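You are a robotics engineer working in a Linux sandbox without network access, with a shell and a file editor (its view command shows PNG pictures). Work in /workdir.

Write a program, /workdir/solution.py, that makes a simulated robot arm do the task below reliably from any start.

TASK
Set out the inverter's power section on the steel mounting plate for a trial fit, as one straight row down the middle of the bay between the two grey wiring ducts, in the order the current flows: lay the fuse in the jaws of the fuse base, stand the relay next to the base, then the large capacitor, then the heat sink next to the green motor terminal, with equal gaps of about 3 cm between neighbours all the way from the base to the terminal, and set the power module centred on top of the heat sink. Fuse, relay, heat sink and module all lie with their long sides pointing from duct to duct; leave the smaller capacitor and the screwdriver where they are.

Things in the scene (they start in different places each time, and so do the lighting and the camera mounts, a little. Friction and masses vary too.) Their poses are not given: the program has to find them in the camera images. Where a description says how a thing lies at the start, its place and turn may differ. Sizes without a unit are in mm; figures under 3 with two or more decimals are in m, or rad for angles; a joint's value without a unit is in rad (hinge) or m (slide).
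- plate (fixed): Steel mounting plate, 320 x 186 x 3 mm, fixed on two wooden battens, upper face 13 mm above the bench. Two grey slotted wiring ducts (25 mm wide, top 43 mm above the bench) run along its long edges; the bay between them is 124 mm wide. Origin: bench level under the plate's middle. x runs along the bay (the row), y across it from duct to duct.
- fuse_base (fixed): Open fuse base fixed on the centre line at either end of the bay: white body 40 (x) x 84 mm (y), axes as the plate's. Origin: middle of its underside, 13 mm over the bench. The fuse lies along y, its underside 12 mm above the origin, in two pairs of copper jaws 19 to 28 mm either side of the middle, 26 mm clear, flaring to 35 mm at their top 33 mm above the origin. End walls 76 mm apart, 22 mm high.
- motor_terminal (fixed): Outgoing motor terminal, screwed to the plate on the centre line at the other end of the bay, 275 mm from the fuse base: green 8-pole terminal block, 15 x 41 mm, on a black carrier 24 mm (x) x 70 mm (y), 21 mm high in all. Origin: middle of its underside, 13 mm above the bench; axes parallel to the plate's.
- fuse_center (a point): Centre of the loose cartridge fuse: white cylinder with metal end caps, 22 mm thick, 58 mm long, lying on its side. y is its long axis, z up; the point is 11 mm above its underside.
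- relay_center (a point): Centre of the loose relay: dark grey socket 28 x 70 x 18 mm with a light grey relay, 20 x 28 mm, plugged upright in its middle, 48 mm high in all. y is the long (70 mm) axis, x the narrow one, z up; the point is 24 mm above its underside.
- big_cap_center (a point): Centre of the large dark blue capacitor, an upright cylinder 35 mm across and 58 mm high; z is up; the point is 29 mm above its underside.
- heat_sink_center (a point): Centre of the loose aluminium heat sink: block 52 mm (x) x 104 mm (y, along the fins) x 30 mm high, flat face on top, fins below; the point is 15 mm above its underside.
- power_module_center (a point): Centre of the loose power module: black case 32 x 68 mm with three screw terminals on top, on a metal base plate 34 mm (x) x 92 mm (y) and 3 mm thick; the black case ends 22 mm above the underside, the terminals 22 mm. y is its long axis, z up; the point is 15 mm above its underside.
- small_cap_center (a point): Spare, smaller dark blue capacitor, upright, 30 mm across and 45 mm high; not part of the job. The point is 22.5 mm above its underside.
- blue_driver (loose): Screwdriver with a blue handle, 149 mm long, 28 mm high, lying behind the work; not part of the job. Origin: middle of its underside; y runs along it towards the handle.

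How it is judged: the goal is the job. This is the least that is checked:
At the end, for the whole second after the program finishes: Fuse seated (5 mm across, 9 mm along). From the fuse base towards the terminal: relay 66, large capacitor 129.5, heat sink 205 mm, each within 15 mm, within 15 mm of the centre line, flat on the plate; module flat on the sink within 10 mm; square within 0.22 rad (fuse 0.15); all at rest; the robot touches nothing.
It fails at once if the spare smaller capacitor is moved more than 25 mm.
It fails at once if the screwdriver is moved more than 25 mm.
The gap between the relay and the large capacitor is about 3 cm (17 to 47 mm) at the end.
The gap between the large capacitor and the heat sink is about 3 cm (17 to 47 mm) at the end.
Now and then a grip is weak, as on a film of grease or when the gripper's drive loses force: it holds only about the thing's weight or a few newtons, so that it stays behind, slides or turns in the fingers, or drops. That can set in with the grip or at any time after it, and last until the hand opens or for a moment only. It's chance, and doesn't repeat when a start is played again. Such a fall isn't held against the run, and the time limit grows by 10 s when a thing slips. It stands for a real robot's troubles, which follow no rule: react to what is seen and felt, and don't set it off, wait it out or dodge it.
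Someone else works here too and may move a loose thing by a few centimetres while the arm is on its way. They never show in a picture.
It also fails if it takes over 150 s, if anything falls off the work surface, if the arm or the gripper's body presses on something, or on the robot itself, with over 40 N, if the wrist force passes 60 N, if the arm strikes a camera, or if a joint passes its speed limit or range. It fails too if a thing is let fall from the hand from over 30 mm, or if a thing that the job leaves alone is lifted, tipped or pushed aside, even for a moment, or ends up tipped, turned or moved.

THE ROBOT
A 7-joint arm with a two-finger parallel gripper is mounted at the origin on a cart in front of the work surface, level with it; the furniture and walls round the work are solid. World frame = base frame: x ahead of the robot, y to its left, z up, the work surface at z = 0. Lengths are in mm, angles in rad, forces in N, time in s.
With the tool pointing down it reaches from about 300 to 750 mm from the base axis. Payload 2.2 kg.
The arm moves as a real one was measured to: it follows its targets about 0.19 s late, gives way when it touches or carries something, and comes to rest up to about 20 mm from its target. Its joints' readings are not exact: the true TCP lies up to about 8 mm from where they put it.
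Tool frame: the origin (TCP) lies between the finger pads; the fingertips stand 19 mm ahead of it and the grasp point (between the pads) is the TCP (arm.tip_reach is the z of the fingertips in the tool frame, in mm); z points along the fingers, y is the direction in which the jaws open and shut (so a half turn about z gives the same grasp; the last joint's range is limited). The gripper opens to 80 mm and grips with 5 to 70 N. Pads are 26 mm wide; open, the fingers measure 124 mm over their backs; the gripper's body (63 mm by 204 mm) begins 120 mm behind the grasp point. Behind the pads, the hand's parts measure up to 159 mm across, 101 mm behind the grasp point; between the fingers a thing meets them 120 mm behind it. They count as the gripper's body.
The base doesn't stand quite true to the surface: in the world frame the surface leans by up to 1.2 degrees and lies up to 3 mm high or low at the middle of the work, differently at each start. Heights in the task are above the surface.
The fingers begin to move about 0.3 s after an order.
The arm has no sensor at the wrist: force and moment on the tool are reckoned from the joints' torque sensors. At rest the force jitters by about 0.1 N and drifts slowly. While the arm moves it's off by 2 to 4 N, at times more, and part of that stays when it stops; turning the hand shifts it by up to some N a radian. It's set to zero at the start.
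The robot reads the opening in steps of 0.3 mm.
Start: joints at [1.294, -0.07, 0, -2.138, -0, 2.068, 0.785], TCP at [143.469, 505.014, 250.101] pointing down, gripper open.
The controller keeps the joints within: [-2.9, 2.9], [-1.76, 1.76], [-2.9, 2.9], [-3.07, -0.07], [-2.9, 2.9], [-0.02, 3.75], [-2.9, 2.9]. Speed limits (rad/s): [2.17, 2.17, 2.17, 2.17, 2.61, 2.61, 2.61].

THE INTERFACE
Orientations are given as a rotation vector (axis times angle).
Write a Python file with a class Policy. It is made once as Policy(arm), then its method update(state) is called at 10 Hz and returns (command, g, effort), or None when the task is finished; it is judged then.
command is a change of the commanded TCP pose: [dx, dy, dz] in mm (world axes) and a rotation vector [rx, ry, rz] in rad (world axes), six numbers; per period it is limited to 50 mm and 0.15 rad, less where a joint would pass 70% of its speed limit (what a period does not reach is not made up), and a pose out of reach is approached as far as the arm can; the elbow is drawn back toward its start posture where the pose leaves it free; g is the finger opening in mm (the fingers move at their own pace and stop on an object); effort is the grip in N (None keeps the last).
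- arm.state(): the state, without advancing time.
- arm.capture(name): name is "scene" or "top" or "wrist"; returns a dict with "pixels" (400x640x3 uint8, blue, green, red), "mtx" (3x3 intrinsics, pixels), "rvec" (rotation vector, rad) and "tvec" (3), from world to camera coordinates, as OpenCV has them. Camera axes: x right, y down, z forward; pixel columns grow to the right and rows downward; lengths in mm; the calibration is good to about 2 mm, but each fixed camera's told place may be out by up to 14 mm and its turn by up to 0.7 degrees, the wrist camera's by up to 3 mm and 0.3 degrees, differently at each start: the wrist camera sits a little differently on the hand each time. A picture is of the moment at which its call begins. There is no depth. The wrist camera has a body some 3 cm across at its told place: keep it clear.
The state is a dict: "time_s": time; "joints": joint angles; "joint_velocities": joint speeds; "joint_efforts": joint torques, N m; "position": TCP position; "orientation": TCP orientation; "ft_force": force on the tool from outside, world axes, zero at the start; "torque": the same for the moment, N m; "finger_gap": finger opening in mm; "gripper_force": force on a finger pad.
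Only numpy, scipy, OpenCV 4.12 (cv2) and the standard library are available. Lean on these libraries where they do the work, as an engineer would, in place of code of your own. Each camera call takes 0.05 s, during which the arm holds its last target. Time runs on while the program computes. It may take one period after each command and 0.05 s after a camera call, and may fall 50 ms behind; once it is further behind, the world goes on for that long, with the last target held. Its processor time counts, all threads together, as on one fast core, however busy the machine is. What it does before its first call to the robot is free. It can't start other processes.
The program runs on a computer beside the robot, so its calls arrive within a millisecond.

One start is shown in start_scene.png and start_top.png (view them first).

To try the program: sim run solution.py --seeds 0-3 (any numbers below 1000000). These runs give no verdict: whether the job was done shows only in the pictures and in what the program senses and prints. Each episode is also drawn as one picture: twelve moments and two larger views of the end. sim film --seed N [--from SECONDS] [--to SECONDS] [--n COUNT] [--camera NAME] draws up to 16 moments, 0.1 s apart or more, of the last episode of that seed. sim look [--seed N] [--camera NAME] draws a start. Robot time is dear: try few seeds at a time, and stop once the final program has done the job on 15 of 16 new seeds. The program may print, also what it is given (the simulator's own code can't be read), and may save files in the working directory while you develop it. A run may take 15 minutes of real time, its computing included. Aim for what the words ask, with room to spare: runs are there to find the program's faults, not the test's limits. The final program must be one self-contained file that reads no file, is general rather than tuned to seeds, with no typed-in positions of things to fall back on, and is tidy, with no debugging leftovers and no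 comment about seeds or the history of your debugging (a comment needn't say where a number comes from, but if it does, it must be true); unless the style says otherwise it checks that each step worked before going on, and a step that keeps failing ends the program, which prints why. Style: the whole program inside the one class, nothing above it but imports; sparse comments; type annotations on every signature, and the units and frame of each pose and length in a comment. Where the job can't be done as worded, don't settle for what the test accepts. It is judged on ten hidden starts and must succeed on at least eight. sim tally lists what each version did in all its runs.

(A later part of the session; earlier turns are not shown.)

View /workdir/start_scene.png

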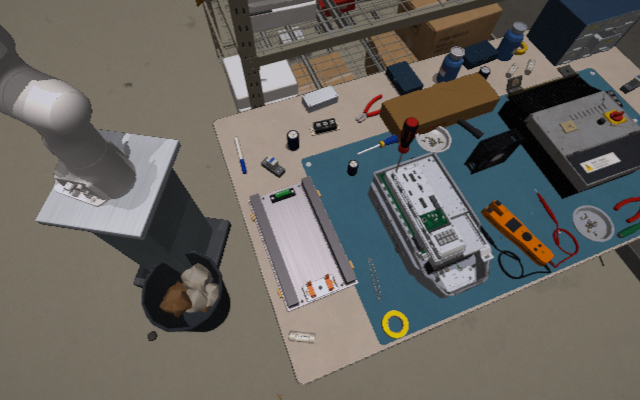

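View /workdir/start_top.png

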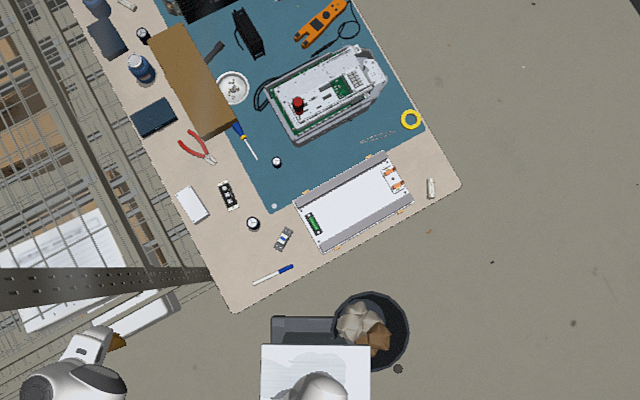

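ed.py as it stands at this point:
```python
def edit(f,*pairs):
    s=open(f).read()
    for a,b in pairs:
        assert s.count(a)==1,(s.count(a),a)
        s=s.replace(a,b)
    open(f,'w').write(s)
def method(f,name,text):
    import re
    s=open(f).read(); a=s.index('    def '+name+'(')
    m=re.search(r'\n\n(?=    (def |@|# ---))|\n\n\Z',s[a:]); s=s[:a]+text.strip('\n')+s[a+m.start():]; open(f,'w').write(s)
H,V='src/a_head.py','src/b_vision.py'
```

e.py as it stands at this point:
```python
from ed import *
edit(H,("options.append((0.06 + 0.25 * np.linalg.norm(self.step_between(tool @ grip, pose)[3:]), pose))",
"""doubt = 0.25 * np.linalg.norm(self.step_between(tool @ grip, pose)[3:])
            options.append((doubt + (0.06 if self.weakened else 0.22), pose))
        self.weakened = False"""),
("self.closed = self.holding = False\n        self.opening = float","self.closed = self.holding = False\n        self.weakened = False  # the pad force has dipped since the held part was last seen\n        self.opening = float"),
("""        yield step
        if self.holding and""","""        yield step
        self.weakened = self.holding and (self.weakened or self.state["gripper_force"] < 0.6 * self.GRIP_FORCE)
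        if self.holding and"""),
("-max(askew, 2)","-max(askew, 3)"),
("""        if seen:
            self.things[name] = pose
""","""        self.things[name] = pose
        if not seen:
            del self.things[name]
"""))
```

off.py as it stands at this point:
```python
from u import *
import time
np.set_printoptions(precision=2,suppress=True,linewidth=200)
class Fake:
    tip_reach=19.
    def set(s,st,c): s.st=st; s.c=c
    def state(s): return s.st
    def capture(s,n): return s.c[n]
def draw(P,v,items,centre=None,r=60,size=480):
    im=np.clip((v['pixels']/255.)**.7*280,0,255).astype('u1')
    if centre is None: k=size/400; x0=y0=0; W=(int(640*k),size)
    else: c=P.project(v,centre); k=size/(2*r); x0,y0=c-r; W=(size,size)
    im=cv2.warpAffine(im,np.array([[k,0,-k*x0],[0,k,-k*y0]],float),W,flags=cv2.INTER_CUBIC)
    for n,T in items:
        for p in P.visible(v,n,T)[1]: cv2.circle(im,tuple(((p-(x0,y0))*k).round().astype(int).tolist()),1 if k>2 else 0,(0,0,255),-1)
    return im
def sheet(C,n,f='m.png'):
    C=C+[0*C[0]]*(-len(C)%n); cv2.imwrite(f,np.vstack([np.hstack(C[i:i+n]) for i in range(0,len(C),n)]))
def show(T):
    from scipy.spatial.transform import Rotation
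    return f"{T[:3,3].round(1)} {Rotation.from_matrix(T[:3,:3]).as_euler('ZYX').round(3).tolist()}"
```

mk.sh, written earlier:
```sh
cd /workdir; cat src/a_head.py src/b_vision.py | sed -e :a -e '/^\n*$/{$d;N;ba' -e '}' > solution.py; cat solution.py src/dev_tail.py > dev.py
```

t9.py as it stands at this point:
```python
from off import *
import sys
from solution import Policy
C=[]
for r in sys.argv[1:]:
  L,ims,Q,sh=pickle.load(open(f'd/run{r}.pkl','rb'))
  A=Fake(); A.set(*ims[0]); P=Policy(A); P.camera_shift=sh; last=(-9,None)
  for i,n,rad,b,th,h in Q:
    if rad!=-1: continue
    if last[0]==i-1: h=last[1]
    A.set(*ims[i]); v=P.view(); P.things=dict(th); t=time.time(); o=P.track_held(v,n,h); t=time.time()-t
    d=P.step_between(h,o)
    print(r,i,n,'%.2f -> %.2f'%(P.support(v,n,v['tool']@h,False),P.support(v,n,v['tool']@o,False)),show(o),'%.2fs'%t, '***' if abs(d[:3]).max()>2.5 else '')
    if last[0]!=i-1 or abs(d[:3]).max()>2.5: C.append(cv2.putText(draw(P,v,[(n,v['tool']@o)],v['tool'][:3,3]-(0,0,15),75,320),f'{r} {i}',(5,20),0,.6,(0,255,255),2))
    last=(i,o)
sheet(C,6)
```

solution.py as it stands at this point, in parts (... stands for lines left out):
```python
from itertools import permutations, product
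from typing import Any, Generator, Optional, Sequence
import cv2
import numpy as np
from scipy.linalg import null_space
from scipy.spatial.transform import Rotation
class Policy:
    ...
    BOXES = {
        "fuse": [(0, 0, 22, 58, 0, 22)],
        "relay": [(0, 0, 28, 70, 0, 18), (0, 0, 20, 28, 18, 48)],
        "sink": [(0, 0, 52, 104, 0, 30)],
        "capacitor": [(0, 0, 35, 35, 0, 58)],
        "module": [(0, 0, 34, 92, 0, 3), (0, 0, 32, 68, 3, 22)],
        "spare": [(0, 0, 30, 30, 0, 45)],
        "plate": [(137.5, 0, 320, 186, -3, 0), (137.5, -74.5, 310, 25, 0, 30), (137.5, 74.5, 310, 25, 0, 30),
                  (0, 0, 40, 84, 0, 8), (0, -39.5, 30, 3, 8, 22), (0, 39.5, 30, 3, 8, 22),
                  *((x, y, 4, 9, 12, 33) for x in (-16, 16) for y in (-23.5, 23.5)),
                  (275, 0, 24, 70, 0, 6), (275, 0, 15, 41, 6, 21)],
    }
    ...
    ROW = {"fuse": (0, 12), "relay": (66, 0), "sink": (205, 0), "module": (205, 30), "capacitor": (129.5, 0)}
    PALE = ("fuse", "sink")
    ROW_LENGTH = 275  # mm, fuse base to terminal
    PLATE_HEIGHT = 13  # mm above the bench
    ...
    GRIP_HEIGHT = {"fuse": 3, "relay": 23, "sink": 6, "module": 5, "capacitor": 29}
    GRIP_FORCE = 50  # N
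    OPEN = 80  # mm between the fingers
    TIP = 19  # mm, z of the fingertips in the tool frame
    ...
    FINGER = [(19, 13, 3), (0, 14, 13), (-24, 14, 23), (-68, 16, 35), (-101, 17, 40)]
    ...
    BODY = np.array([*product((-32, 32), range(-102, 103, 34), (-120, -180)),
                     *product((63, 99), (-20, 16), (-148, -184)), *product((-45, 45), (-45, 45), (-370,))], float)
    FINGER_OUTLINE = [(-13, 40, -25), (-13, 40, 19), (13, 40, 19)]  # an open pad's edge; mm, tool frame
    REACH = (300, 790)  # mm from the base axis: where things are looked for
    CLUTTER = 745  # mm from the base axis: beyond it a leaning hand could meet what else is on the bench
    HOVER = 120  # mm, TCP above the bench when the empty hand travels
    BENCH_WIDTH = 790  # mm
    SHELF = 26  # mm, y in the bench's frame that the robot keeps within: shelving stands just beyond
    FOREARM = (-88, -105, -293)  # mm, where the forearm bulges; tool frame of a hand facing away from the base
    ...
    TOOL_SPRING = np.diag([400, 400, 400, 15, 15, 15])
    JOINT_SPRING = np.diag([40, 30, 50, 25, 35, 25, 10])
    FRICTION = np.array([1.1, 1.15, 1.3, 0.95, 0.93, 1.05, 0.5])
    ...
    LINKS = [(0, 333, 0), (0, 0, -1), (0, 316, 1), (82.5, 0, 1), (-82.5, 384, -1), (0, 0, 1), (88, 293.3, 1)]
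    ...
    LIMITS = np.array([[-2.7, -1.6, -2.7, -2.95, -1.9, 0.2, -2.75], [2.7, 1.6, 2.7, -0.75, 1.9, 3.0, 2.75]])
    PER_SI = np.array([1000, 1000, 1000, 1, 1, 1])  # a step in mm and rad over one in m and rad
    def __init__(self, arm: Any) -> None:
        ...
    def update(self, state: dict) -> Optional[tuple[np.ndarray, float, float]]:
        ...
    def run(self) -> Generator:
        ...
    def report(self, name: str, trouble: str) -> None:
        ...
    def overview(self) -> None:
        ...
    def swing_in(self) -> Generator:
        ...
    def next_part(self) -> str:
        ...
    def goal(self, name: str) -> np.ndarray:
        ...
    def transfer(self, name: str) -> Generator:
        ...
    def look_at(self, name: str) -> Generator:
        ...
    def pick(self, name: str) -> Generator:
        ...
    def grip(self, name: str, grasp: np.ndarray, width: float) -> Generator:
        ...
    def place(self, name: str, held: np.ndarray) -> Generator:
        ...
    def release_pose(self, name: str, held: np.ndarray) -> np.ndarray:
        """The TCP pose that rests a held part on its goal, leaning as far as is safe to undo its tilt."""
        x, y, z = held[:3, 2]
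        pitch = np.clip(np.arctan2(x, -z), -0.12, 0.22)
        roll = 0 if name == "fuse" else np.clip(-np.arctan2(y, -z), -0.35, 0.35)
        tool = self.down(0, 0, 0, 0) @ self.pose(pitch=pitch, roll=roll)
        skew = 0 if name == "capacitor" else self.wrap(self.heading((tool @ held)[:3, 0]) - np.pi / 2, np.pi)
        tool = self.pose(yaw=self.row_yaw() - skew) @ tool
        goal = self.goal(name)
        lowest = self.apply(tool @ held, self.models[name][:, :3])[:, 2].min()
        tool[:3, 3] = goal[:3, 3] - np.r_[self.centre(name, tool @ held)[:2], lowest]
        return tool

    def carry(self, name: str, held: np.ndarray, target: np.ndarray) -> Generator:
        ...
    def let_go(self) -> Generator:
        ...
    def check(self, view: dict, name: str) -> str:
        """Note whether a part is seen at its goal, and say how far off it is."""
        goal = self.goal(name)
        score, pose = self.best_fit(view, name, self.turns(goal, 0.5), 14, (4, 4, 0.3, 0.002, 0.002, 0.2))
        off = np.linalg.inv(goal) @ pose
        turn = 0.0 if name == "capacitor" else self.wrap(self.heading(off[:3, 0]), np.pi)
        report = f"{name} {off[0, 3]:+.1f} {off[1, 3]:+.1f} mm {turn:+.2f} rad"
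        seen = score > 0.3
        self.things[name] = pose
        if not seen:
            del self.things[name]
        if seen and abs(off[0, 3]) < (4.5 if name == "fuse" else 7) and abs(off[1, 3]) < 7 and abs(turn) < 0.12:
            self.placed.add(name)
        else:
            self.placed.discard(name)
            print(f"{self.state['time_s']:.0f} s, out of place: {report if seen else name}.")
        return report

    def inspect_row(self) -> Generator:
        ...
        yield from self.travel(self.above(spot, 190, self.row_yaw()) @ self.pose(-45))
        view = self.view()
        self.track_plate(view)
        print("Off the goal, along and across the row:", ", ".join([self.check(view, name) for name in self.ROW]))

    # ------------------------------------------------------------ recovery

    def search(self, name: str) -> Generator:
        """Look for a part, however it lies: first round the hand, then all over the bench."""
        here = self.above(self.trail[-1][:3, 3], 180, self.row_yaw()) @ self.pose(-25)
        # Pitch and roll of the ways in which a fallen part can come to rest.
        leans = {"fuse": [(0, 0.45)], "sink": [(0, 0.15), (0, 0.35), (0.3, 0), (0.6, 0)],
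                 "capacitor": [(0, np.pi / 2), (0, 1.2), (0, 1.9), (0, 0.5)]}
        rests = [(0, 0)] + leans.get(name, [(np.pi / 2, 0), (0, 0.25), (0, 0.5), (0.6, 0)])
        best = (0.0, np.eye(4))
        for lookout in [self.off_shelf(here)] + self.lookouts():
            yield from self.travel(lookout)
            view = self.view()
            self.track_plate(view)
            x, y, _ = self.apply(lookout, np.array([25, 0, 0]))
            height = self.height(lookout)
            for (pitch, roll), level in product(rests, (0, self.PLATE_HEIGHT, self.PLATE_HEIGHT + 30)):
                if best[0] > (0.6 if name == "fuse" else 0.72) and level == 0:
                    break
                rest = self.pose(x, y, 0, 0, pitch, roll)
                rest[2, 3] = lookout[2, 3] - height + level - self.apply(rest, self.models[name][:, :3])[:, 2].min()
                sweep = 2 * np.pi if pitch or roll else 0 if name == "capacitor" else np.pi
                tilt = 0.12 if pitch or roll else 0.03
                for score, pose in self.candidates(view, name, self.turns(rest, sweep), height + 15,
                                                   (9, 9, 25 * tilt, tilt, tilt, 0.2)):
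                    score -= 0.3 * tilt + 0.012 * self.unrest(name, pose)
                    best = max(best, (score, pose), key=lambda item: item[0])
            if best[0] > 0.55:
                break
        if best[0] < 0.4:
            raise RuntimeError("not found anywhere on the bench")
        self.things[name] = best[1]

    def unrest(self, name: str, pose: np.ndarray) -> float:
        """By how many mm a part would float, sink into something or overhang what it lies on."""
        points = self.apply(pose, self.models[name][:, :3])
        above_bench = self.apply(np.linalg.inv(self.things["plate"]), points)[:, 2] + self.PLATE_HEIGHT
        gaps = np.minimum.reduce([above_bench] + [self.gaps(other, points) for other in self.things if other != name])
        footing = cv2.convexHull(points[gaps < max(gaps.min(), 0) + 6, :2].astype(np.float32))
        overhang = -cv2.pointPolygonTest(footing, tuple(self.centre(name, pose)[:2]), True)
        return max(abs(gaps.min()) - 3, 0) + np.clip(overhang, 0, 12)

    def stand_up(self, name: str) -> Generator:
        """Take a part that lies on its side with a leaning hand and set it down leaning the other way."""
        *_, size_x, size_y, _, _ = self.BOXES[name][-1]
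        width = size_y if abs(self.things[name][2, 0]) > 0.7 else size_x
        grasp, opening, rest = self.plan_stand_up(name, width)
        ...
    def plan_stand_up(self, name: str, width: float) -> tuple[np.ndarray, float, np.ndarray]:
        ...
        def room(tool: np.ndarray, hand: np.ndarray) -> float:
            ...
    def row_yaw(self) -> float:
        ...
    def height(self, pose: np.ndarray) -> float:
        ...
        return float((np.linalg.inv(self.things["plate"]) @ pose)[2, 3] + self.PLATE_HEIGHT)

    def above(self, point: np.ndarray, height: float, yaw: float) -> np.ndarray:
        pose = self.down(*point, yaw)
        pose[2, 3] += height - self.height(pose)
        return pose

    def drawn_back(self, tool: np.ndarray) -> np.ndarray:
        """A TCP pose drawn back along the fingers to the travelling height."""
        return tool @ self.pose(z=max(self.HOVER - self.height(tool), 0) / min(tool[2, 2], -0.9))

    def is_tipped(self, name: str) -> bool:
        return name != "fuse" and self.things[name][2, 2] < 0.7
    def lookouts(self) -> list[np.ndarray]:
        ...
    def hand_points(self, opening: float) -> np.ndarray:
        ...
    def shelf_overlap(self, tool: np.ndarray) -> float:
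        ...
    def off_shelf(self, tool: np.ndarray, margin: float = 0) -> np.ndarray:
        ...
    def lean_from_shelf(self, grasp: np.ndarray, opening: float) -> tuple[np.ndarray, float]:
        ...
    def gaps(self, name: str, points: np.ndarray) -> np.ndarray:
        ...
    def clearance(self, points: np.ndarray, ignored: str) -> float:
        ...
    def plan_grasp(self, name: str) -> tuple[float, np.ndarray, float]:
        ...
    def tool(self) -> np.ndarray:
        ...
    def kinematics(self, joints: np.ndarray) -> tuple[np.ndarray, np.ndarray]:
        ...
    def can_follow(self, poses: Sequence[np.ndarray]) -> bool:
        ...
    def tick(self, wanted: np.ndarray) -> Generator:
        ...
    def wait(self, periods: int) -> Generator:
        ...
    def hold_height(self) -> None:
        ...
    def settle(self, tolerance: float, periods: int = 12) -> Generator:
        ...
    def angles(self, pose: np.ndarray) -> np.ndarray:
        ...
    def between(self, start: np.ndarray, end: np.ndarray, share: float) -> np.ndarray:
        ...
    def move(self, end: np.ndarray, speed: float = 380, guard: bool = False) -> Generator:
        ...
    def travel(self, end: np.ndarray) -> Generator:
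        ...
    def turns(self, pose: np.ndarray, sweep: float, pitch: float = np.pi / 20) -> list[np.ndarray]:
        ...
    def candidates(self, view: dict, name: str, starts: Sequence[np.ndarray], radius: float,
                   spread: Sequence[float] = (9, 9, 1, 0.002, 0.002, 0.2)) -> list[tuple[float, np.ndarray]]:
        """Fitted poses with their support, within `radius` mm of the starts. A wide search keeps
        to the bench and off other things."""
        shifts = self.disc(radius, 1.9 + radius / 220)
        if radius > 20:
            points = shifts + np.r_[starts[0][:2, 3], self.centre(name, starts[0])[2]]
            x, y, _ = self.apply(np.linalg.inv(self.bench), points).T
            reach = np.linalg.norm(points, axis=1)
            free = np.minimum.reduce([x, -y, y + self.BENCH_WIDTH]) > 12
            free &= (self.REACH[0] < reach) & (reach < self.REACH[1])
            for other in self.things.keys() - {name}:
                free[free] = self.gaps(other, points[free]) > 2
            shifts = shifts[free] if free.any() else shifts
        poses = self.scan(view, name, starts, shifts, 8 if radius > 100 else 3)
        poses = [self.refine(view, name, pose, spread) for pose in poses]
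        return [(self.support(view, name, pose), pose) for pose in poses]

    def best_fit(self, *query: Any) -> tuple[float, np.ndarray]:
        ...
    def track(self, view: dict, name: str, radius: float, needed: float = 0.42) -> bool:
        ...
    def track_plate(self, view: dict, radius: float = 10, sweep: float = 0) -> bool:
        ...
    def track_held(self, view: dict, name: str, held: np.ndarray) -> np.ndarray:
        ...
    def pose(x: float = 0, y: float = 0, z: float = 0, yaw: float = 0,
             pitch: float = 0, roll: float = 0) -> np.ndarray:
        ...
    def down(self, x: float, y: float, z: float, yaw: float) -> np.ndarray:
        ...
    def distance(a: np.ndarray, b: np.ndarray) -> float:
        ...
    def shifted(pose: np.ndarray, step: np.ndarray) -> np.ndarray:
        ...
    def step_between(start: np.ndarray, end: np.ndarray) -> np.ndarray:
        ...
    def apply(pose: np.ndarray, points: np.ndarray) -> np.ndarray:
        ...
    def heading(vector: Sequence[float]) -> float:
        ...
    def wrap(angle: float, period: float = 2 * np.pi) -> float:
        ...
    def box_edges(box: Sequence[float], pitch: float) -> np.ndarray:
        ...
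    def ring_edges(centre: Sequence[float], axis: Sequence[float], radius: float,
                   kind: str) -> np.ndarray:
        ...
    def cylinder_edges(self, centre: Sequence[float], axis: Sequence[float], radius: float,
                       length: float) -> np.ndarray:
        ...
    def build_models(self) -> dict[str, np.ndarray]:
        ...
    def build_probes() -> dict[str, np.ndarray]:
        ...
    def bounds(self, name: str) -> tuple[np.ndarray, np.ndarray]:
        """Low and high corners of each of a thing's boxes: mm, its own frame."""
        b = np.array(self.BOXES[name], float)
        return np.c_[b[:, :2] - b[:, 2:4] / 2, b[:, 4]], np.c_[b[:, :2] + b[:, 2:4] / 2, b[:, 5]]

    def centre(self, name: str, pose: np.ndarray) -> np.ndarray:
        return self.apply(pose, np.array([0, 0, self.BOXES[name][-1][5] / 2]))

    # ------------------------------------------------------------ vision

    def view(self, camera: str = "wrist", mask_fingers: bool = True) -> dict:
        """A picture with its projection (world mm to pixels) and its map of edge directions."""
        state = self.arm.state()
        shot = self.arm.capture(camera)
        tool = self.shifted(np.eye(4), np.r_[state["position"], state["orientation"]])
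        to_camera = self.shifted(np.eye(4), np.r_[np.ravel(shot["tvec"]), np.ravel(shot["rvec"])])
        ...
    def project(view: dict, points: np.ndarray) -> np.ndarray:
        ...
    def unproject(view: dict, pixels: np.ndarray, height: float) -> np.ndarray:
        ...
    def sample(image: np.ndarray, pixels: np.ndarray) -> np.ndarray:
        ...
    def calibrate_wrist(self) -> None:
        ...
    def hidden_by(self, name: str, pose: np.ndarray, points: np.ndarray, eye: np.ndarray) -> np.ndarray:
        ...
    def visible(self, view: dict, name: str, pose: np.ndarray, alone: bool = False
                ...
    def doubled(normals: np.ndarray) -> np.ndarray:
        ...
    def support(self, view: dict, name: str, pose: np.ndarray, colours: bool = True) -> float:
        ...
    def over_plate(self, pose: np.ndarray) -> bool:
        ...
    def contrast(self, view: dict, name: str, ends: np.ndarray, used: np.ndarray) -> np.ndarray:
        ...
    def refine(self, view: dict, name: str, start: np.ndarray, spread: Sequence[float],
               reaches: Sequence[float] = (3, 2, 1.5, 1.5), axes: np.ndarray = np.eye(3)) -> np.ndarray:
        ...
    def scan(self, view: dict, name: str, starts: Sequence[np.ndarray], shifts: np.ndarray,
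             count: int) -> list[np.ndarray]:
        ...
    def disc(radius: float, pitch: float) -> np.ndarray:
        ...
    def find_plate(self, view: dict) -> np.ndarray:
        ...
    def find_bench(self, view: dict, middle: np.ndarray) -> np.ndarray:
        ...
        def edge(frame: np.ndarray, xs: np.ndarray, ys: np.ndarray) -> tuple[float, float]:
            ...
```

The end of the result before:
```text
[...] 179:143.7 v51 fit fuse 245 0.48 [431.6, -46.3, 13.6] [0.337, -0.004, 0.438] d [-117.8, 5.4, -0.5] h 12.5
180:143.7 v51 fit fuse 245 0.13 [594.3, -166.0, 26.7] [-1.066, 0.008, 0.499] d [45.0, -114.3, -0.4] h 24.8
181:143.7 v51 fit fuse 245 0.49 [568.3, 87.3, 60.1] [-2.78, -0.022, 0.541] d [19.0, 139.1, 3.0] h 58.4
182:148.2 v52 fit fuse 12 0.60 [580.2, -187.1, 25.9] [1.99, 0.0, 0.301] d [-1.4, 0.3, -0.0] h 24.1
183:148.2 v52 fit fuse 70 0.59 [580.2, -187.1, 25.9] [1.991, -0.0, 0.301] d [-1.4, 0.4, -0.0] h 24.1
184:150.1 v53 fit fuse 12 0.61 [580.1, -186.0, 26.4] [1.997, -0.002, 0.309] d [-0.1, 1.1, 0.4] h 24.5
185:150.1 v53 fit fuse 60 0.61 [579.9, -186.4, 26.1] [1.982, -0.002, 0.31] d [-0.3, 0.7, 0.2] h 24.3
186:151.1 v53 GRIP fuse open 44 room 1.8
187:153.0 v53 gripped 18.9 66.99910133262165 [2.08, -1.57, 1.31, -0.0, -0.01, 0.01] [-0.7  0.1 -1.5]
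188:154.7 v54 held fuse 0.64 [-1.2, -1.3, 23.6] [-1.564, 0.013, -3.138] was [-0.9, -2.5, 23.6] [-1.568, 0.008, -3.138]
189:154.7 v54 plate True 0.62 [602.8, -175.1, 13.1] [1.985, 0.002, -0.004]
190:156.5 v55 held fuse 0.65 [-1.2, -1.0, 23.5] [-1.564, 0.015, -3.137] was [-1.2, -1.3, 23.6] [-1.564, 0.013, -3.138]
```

```bash
cd /workdir && export OMP_NUM_THREADS=1 && cat > e.py <<'E'
from ed import *
method(H,'search','''
    def search(self, name: str) -> Generator:
        """Look for a part, however it lies: round the hand, then all over the bench, then closely at the best find."""
        here = self.above(self.trail[-1][:3, 3], 180, self.row_yaw()) @ self.pose(-25)
        for lookout in [self.off_shelf(here)] + self.lookouts():
            yield from self.travel(lookout)
            spot = self.apply(lookout, np.array([25, 0, 0]))
            score, pose = self.find_fallen(self.view(), name, spot, self.height(lookout) + 15)
            if score < 0.35:
                continue
            spot = self.centre(name, pose)
            yield from self.travel(self.off_shelf(self.above(spot, self.HOVER, self.row_yaw()) @ self.pose(-30)))
            score, pose = self.find_fallen(self.view(), name, spot, 35)
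            if score > 0.45:
                self.things[name] = pose
                return
        raise RuntimeError("not found anywhere on the bench")

    def find_fallen(self, view: dict, name: str, spot: np.ndarray, radius: float) -> tuple[float, np.ndarray]:
        """The likeliest resting pose, and its support, within `radius` mm of a world point."""
        self.track_plate(view)
        spot = self.above(spot, 0, 0)[:3, 3]
        level = self.disc(radius, 2 + radius / 250) @ self.things["plate"][:3, :3].T
        level = level[self.on_bench(spot + level)]
        shifts = level.copy()
        for top in self.PLATE_HEIGHT + np.array([0, 8, 30]):
            gaps = [self.gaps(other, spot + level + (0, 0, top - 1.5)) for other in self.things]
            under = np.min(gaps, axis=0) < 0
            shifts[under] = level[under] + (0, 0, top)
        found = [(0.0, np.eye(4))]
        for pitch, roll in [(0, 0)] + self.LEANS[name] if len(shifts) else []:
            rest = self.pose(*spot, 0, pitch, roll)
            rest[:3, 3] += spot - np.r_[self.centre(name, rest)[:2], self.lowest(name, rest)]
            sweep = 2 * np.pi if pitch or roll else 0 if name == "capacitor" else np.pi
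            tilt = 0.12 if pitch or roll else 0.03
            for pose in self.scan(view, name, self.turns(rest, sweep), shifts, 6):
                pose = self.refine(view, name, pose, (9, 9, 25 * tilt, tilt, tilt, 0.2))
                found.append((self.support(view, name, pose) - 0.3 * tilt - 0.012 * self.unrest(name, pose), pose))
        return max(found, key=lambda item: item[0])
''')
edit(H,("""            x, y, _ = self.apply(np.linalg.inv(self.bench), points).T
            reach = np.linalg.norm(points, axis=1)
            free = np.minimum.reduce([x, -y, y + self.BENCH_WIDTH]) > 12
            free &= (self.REACH[0] < reach) & (reach < self.REACH[1])
""","""            free = self.on_bench(points)
"""),
("""    def drawn_back(""",'''    def on_bench(self, points: np.ndarray) -> np.ndarray:
        """Which world points are over the bench and within reach."""
        x, y, _ = self.apply(np.linalg.inv(self.bench), points).T
        reach = np.linalg.norm(points, axis=1)
        return (np.min([x, -y, y + self.BENCH_WIDTH], axis=0) > 12) & (self.REACH[0] < reach) & (reach < self.REACH[1])

    def drawn_back('''),
("""    PALE = (""","""    # Pitch and roll, rad, of the ways in which a fallen part can come to rest other than upright.
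    LEANS = {"fuse": [(0, 0.3), (0, 0.55)], "sink": [(0, 0.15), (0, 0.35), (0.3, 0), (0.6, 0)],
             "capacitor": [(0, np.pi / 2), (0, 1.2), (0, 1.9), (0, 0.5)],
             **dict.fromkeys(("relay", "module"), [(np.pi / 2, 0), (0, 0.25), (0, 0.5), (0.6, 0)])}
    PALE = ("""),
("""        lowest = self.apply(tool @ held, self.models[name][:, :3])[:, 2].min()
        tool[:3, 3] = goal[:3, 3] - np.r_[self.centre(name, tool @ held)[:2], lowest]
""","""        tool[:3, 3] = self.goal(name)[:3, 3] - np.r_[self.centre(name, tool @ held)[:2], self.lowest(name, tool @ held)]
"""),
("""@ tool
        goal = self.goal(name)
""","@ tool\n"))
edit(V,("""    # ------------------------------------------------------------ vision
""",'''    def lowest(self, name: str, pose: np.ndarray) -> float:
        """World z of a thing's lowest point, mm."""
        return float(self.apply(pose, self.models[name][:, :3])[:, 2].min())

    # ------------------------------------------------------------ vision
'''))
E
python3 e.py; sh mk.sh; cat > t10.py <<'E'
from off import *
import sys
from solution import Policy
from multiprocessing import Pool
name=sys.argv[1]
def job(a):
  r,i=a
  L,ims,Q,sh=pickle.load(open(f'd/run{r}.pkl','rb'))
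  A=Fake(); A.set(*ims[1]); P=Policy(A); P.overview(); P.camera_shift=sh
  th=dict([q for q in Q if q[0]==i][-1][4]); P.bench=th['plate']@np.linalg.inv(P.things['plate'])@P.bench
  T=th.pop(name,None)
  if r=='A' and name=='fuse' and i>10: T=[q for q in Q if q[0]==52][0][3][1]
  if T is None: return
  A.set(*ims[i]); v=P.view(); P.things=th; S=[]; sup=P.support
  def s2(v,n,p,*a):
    o=sup(v,n,p,*a)
    if n==name: S.append((o-.012*P.unrest(n,p)-(.036 if p[2,2]<.99 else .009),p))
    return o
  P.support=s2; t=time.time(); P.find_fallen(v,name,P.apply(v['tool'],np.array([25,0,0])),P.height(v['tool'])+15); t=time.time()-t
  near=lambda p: np.linalg.norm(P.centre(name,p)-P.centre(name,T))<18
  tr=max([x for x in S if near(x[1])],key=lambda x:x[0],default=(0,T)); fa=max([x for x in S if not near(x[1])],key=lambda x:x[0])
  vis=P.visible(v,name,T)[3]*(np.linalg.norm((T[:3,3]-P.apply(v['tool'],np.array([25,0,0])))[:2])<P.height(v['tool'])+15)
  f=lambda x:cv2.putText(draw(P,v,[(name,x[1])],P.centre(name,x[1]),60,240),f'{r} {i} {x[0]:.2f}',(5,20),0,.6,(0,255,255),2)
  return f'{r} {i} h{P.height(v["tool"]):.0f} vis {vis:.2f} true {tr[0]:.2f} (up {tr[1][2,2]:.2f}) false {fa[0]:.2f} {t:.1f}s',f(tr) if vis>.3 else None,f(fa),fa[0]
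J=[]
for r in ('A','0','4','16'):
  L,ims,Q,sh=pickle.load(open(f'd/run{r}.pkl','rb'))
  J+=[(r,i) for i in range(2,len(ims)) if ims[i][0]['position'][2]>105 and ims[i][0]['finger_gap']>70 and any(q[0]==i for q in Q) and not (r=='A' and 47<i<52)]
R=[x for x in Pool(8).map(job,J) if x]
for x in R: print(x[0])
sheet([x[1] for x in R if x[1] is not None][:32]+[x[2] for x in sorted(R,key=lambda x:-x[3])[:16]],8)
E
nproc; time python3 t10.py fuse
```

View /workdir/m.png

```text
1
A 2 h221 vis 0.02 true 0.00 (up 1.00) false 0.38 4.6s
A 3 h112 vis 1.00 true 0.66 (up 1.00) false 0.34 2.3s
A 12 h116 vis 0.00 true 0.00 (up 0.95) false 0.40 1.8s
A 17 h183 vis 1.00 true 0.00 (up 0.95) false 0.12 3.0s
A 18 h114 vis 0.79 true 0.00 (up 0.95) false 0.12 4.4s
A 24 h118 vis 0.00 true 0.00 (up 0.95) false 0.36 3.2s
A 29 h122 vis 0.00 true 0.00 (up 0.95) false 0.38 4.3s
A 30 h119 vis 0.00 true 0.01 (up 0.85) false 0.51 2.6s
A 36 h118 vis 0.00 true 0.00 (up 0.95) false 0.41 3.3s
A 43 h182 vis 1.00 true 0.39 (up 0.97) false 0.46 1.4s
A 44 h233 vis 1.00 true 0.45 (up 0.95) false 0.47 5.0s
A 45 h225 vis 0.00 true 0.00 (up 0.95) false 0.43 5.0s
A 46 h229 vis 0.95 true 0.00 (up 0.95) false 0.46 7.0s
A 47 h117 vis 0.00 true 0.00 (up 0.95) false 0.44 2.0s
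A 52 h116 vis 0.96 true 0.56 (up 0.96) false 0.41 1.5s
0 2 h215 vis 0.00 true 0.00 (up 1.00) false 0.49 4.6s
0 3 h119 vis 1.00 true 0.72 (up 1.00) false 0.39 2.5s
0 9 h118 vis 0.00 true 0.00 (up 1.00) false 0.47 3.7s
0 15 h116 vis 0.00 true 0.00 (up 1.00) false 0.39 2.1s
0 20 h122 vis 0.00 true 0.00 (up 1.00) false 0.42 1.9s
0 21 h121 vis 0.00 true 0.00 (up 1.00) false 0.45 2.9s
0 27 h117 vis 0.00 true 0.00 (up 1.00) false 0.39 1.5s
0 33 h193 vis 1.00 true -0.12 (up 0.94) false 0.58 6.4s
4 2 h217 vis 0.00 true 0.00 (up 1.00) false 0.59 5.8s
4 3 h122 vis 1.00 true 0.64 (up 1.00) false 0.46 3.5s
4 6 h114 vis 1.00 true 0.67 (up 1.00) false 0.02 1.8s
4 12 h116 vis 0.00 true 0.00 (up 1.00) false 0.35 1.6s
4 18 h116 vis 0.00 true 0.00 (up 1.00) false 0.58 2.5s
4 23 h122 vis 0.00 true 0.00 (up 1.00) false 0.44 3.0s
4 24 h118 vis 0.00 true 0.00 (up 1.00) false 0.59 3.5s
4 30 h118 vis 0.00 true 0.00 (up 1.00) false 0.43 2.3s
4 36 h192 vis 1.00 true -0.02 (up 1.00) false 0.49 2.0s
16 2 h218 vis 0.84 true 0.58 (up 1.00) false 0.64 4.5s
16 3 h113 vis 1.00 true 0.69 (up 1.00) false 0.30 3.1s
16 9 h117 vis 0.00 true 0.00 (up 1.00) false 0.51 2.0s
16 15 h117 vis 1.00 true 0.58 (up 1.00) false 0.51 3.4s
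16 20 h121 vis 0.00 true 0.00 (up 1.00) false 0.41 1.7s
16 21 h118 vis 0.00 true 0.00 (up 1.00) false 0.58 1.3s
16 27 h118 vis 0.00 true 0.00 (up 1.00) false 0.46 1.4s
16 33 h193 vis 1.00 true 0.15 (up 1.00) false 0.60 2.3s

real	0m35.330s
user	2m13.286s
sys	0m3.115s
```

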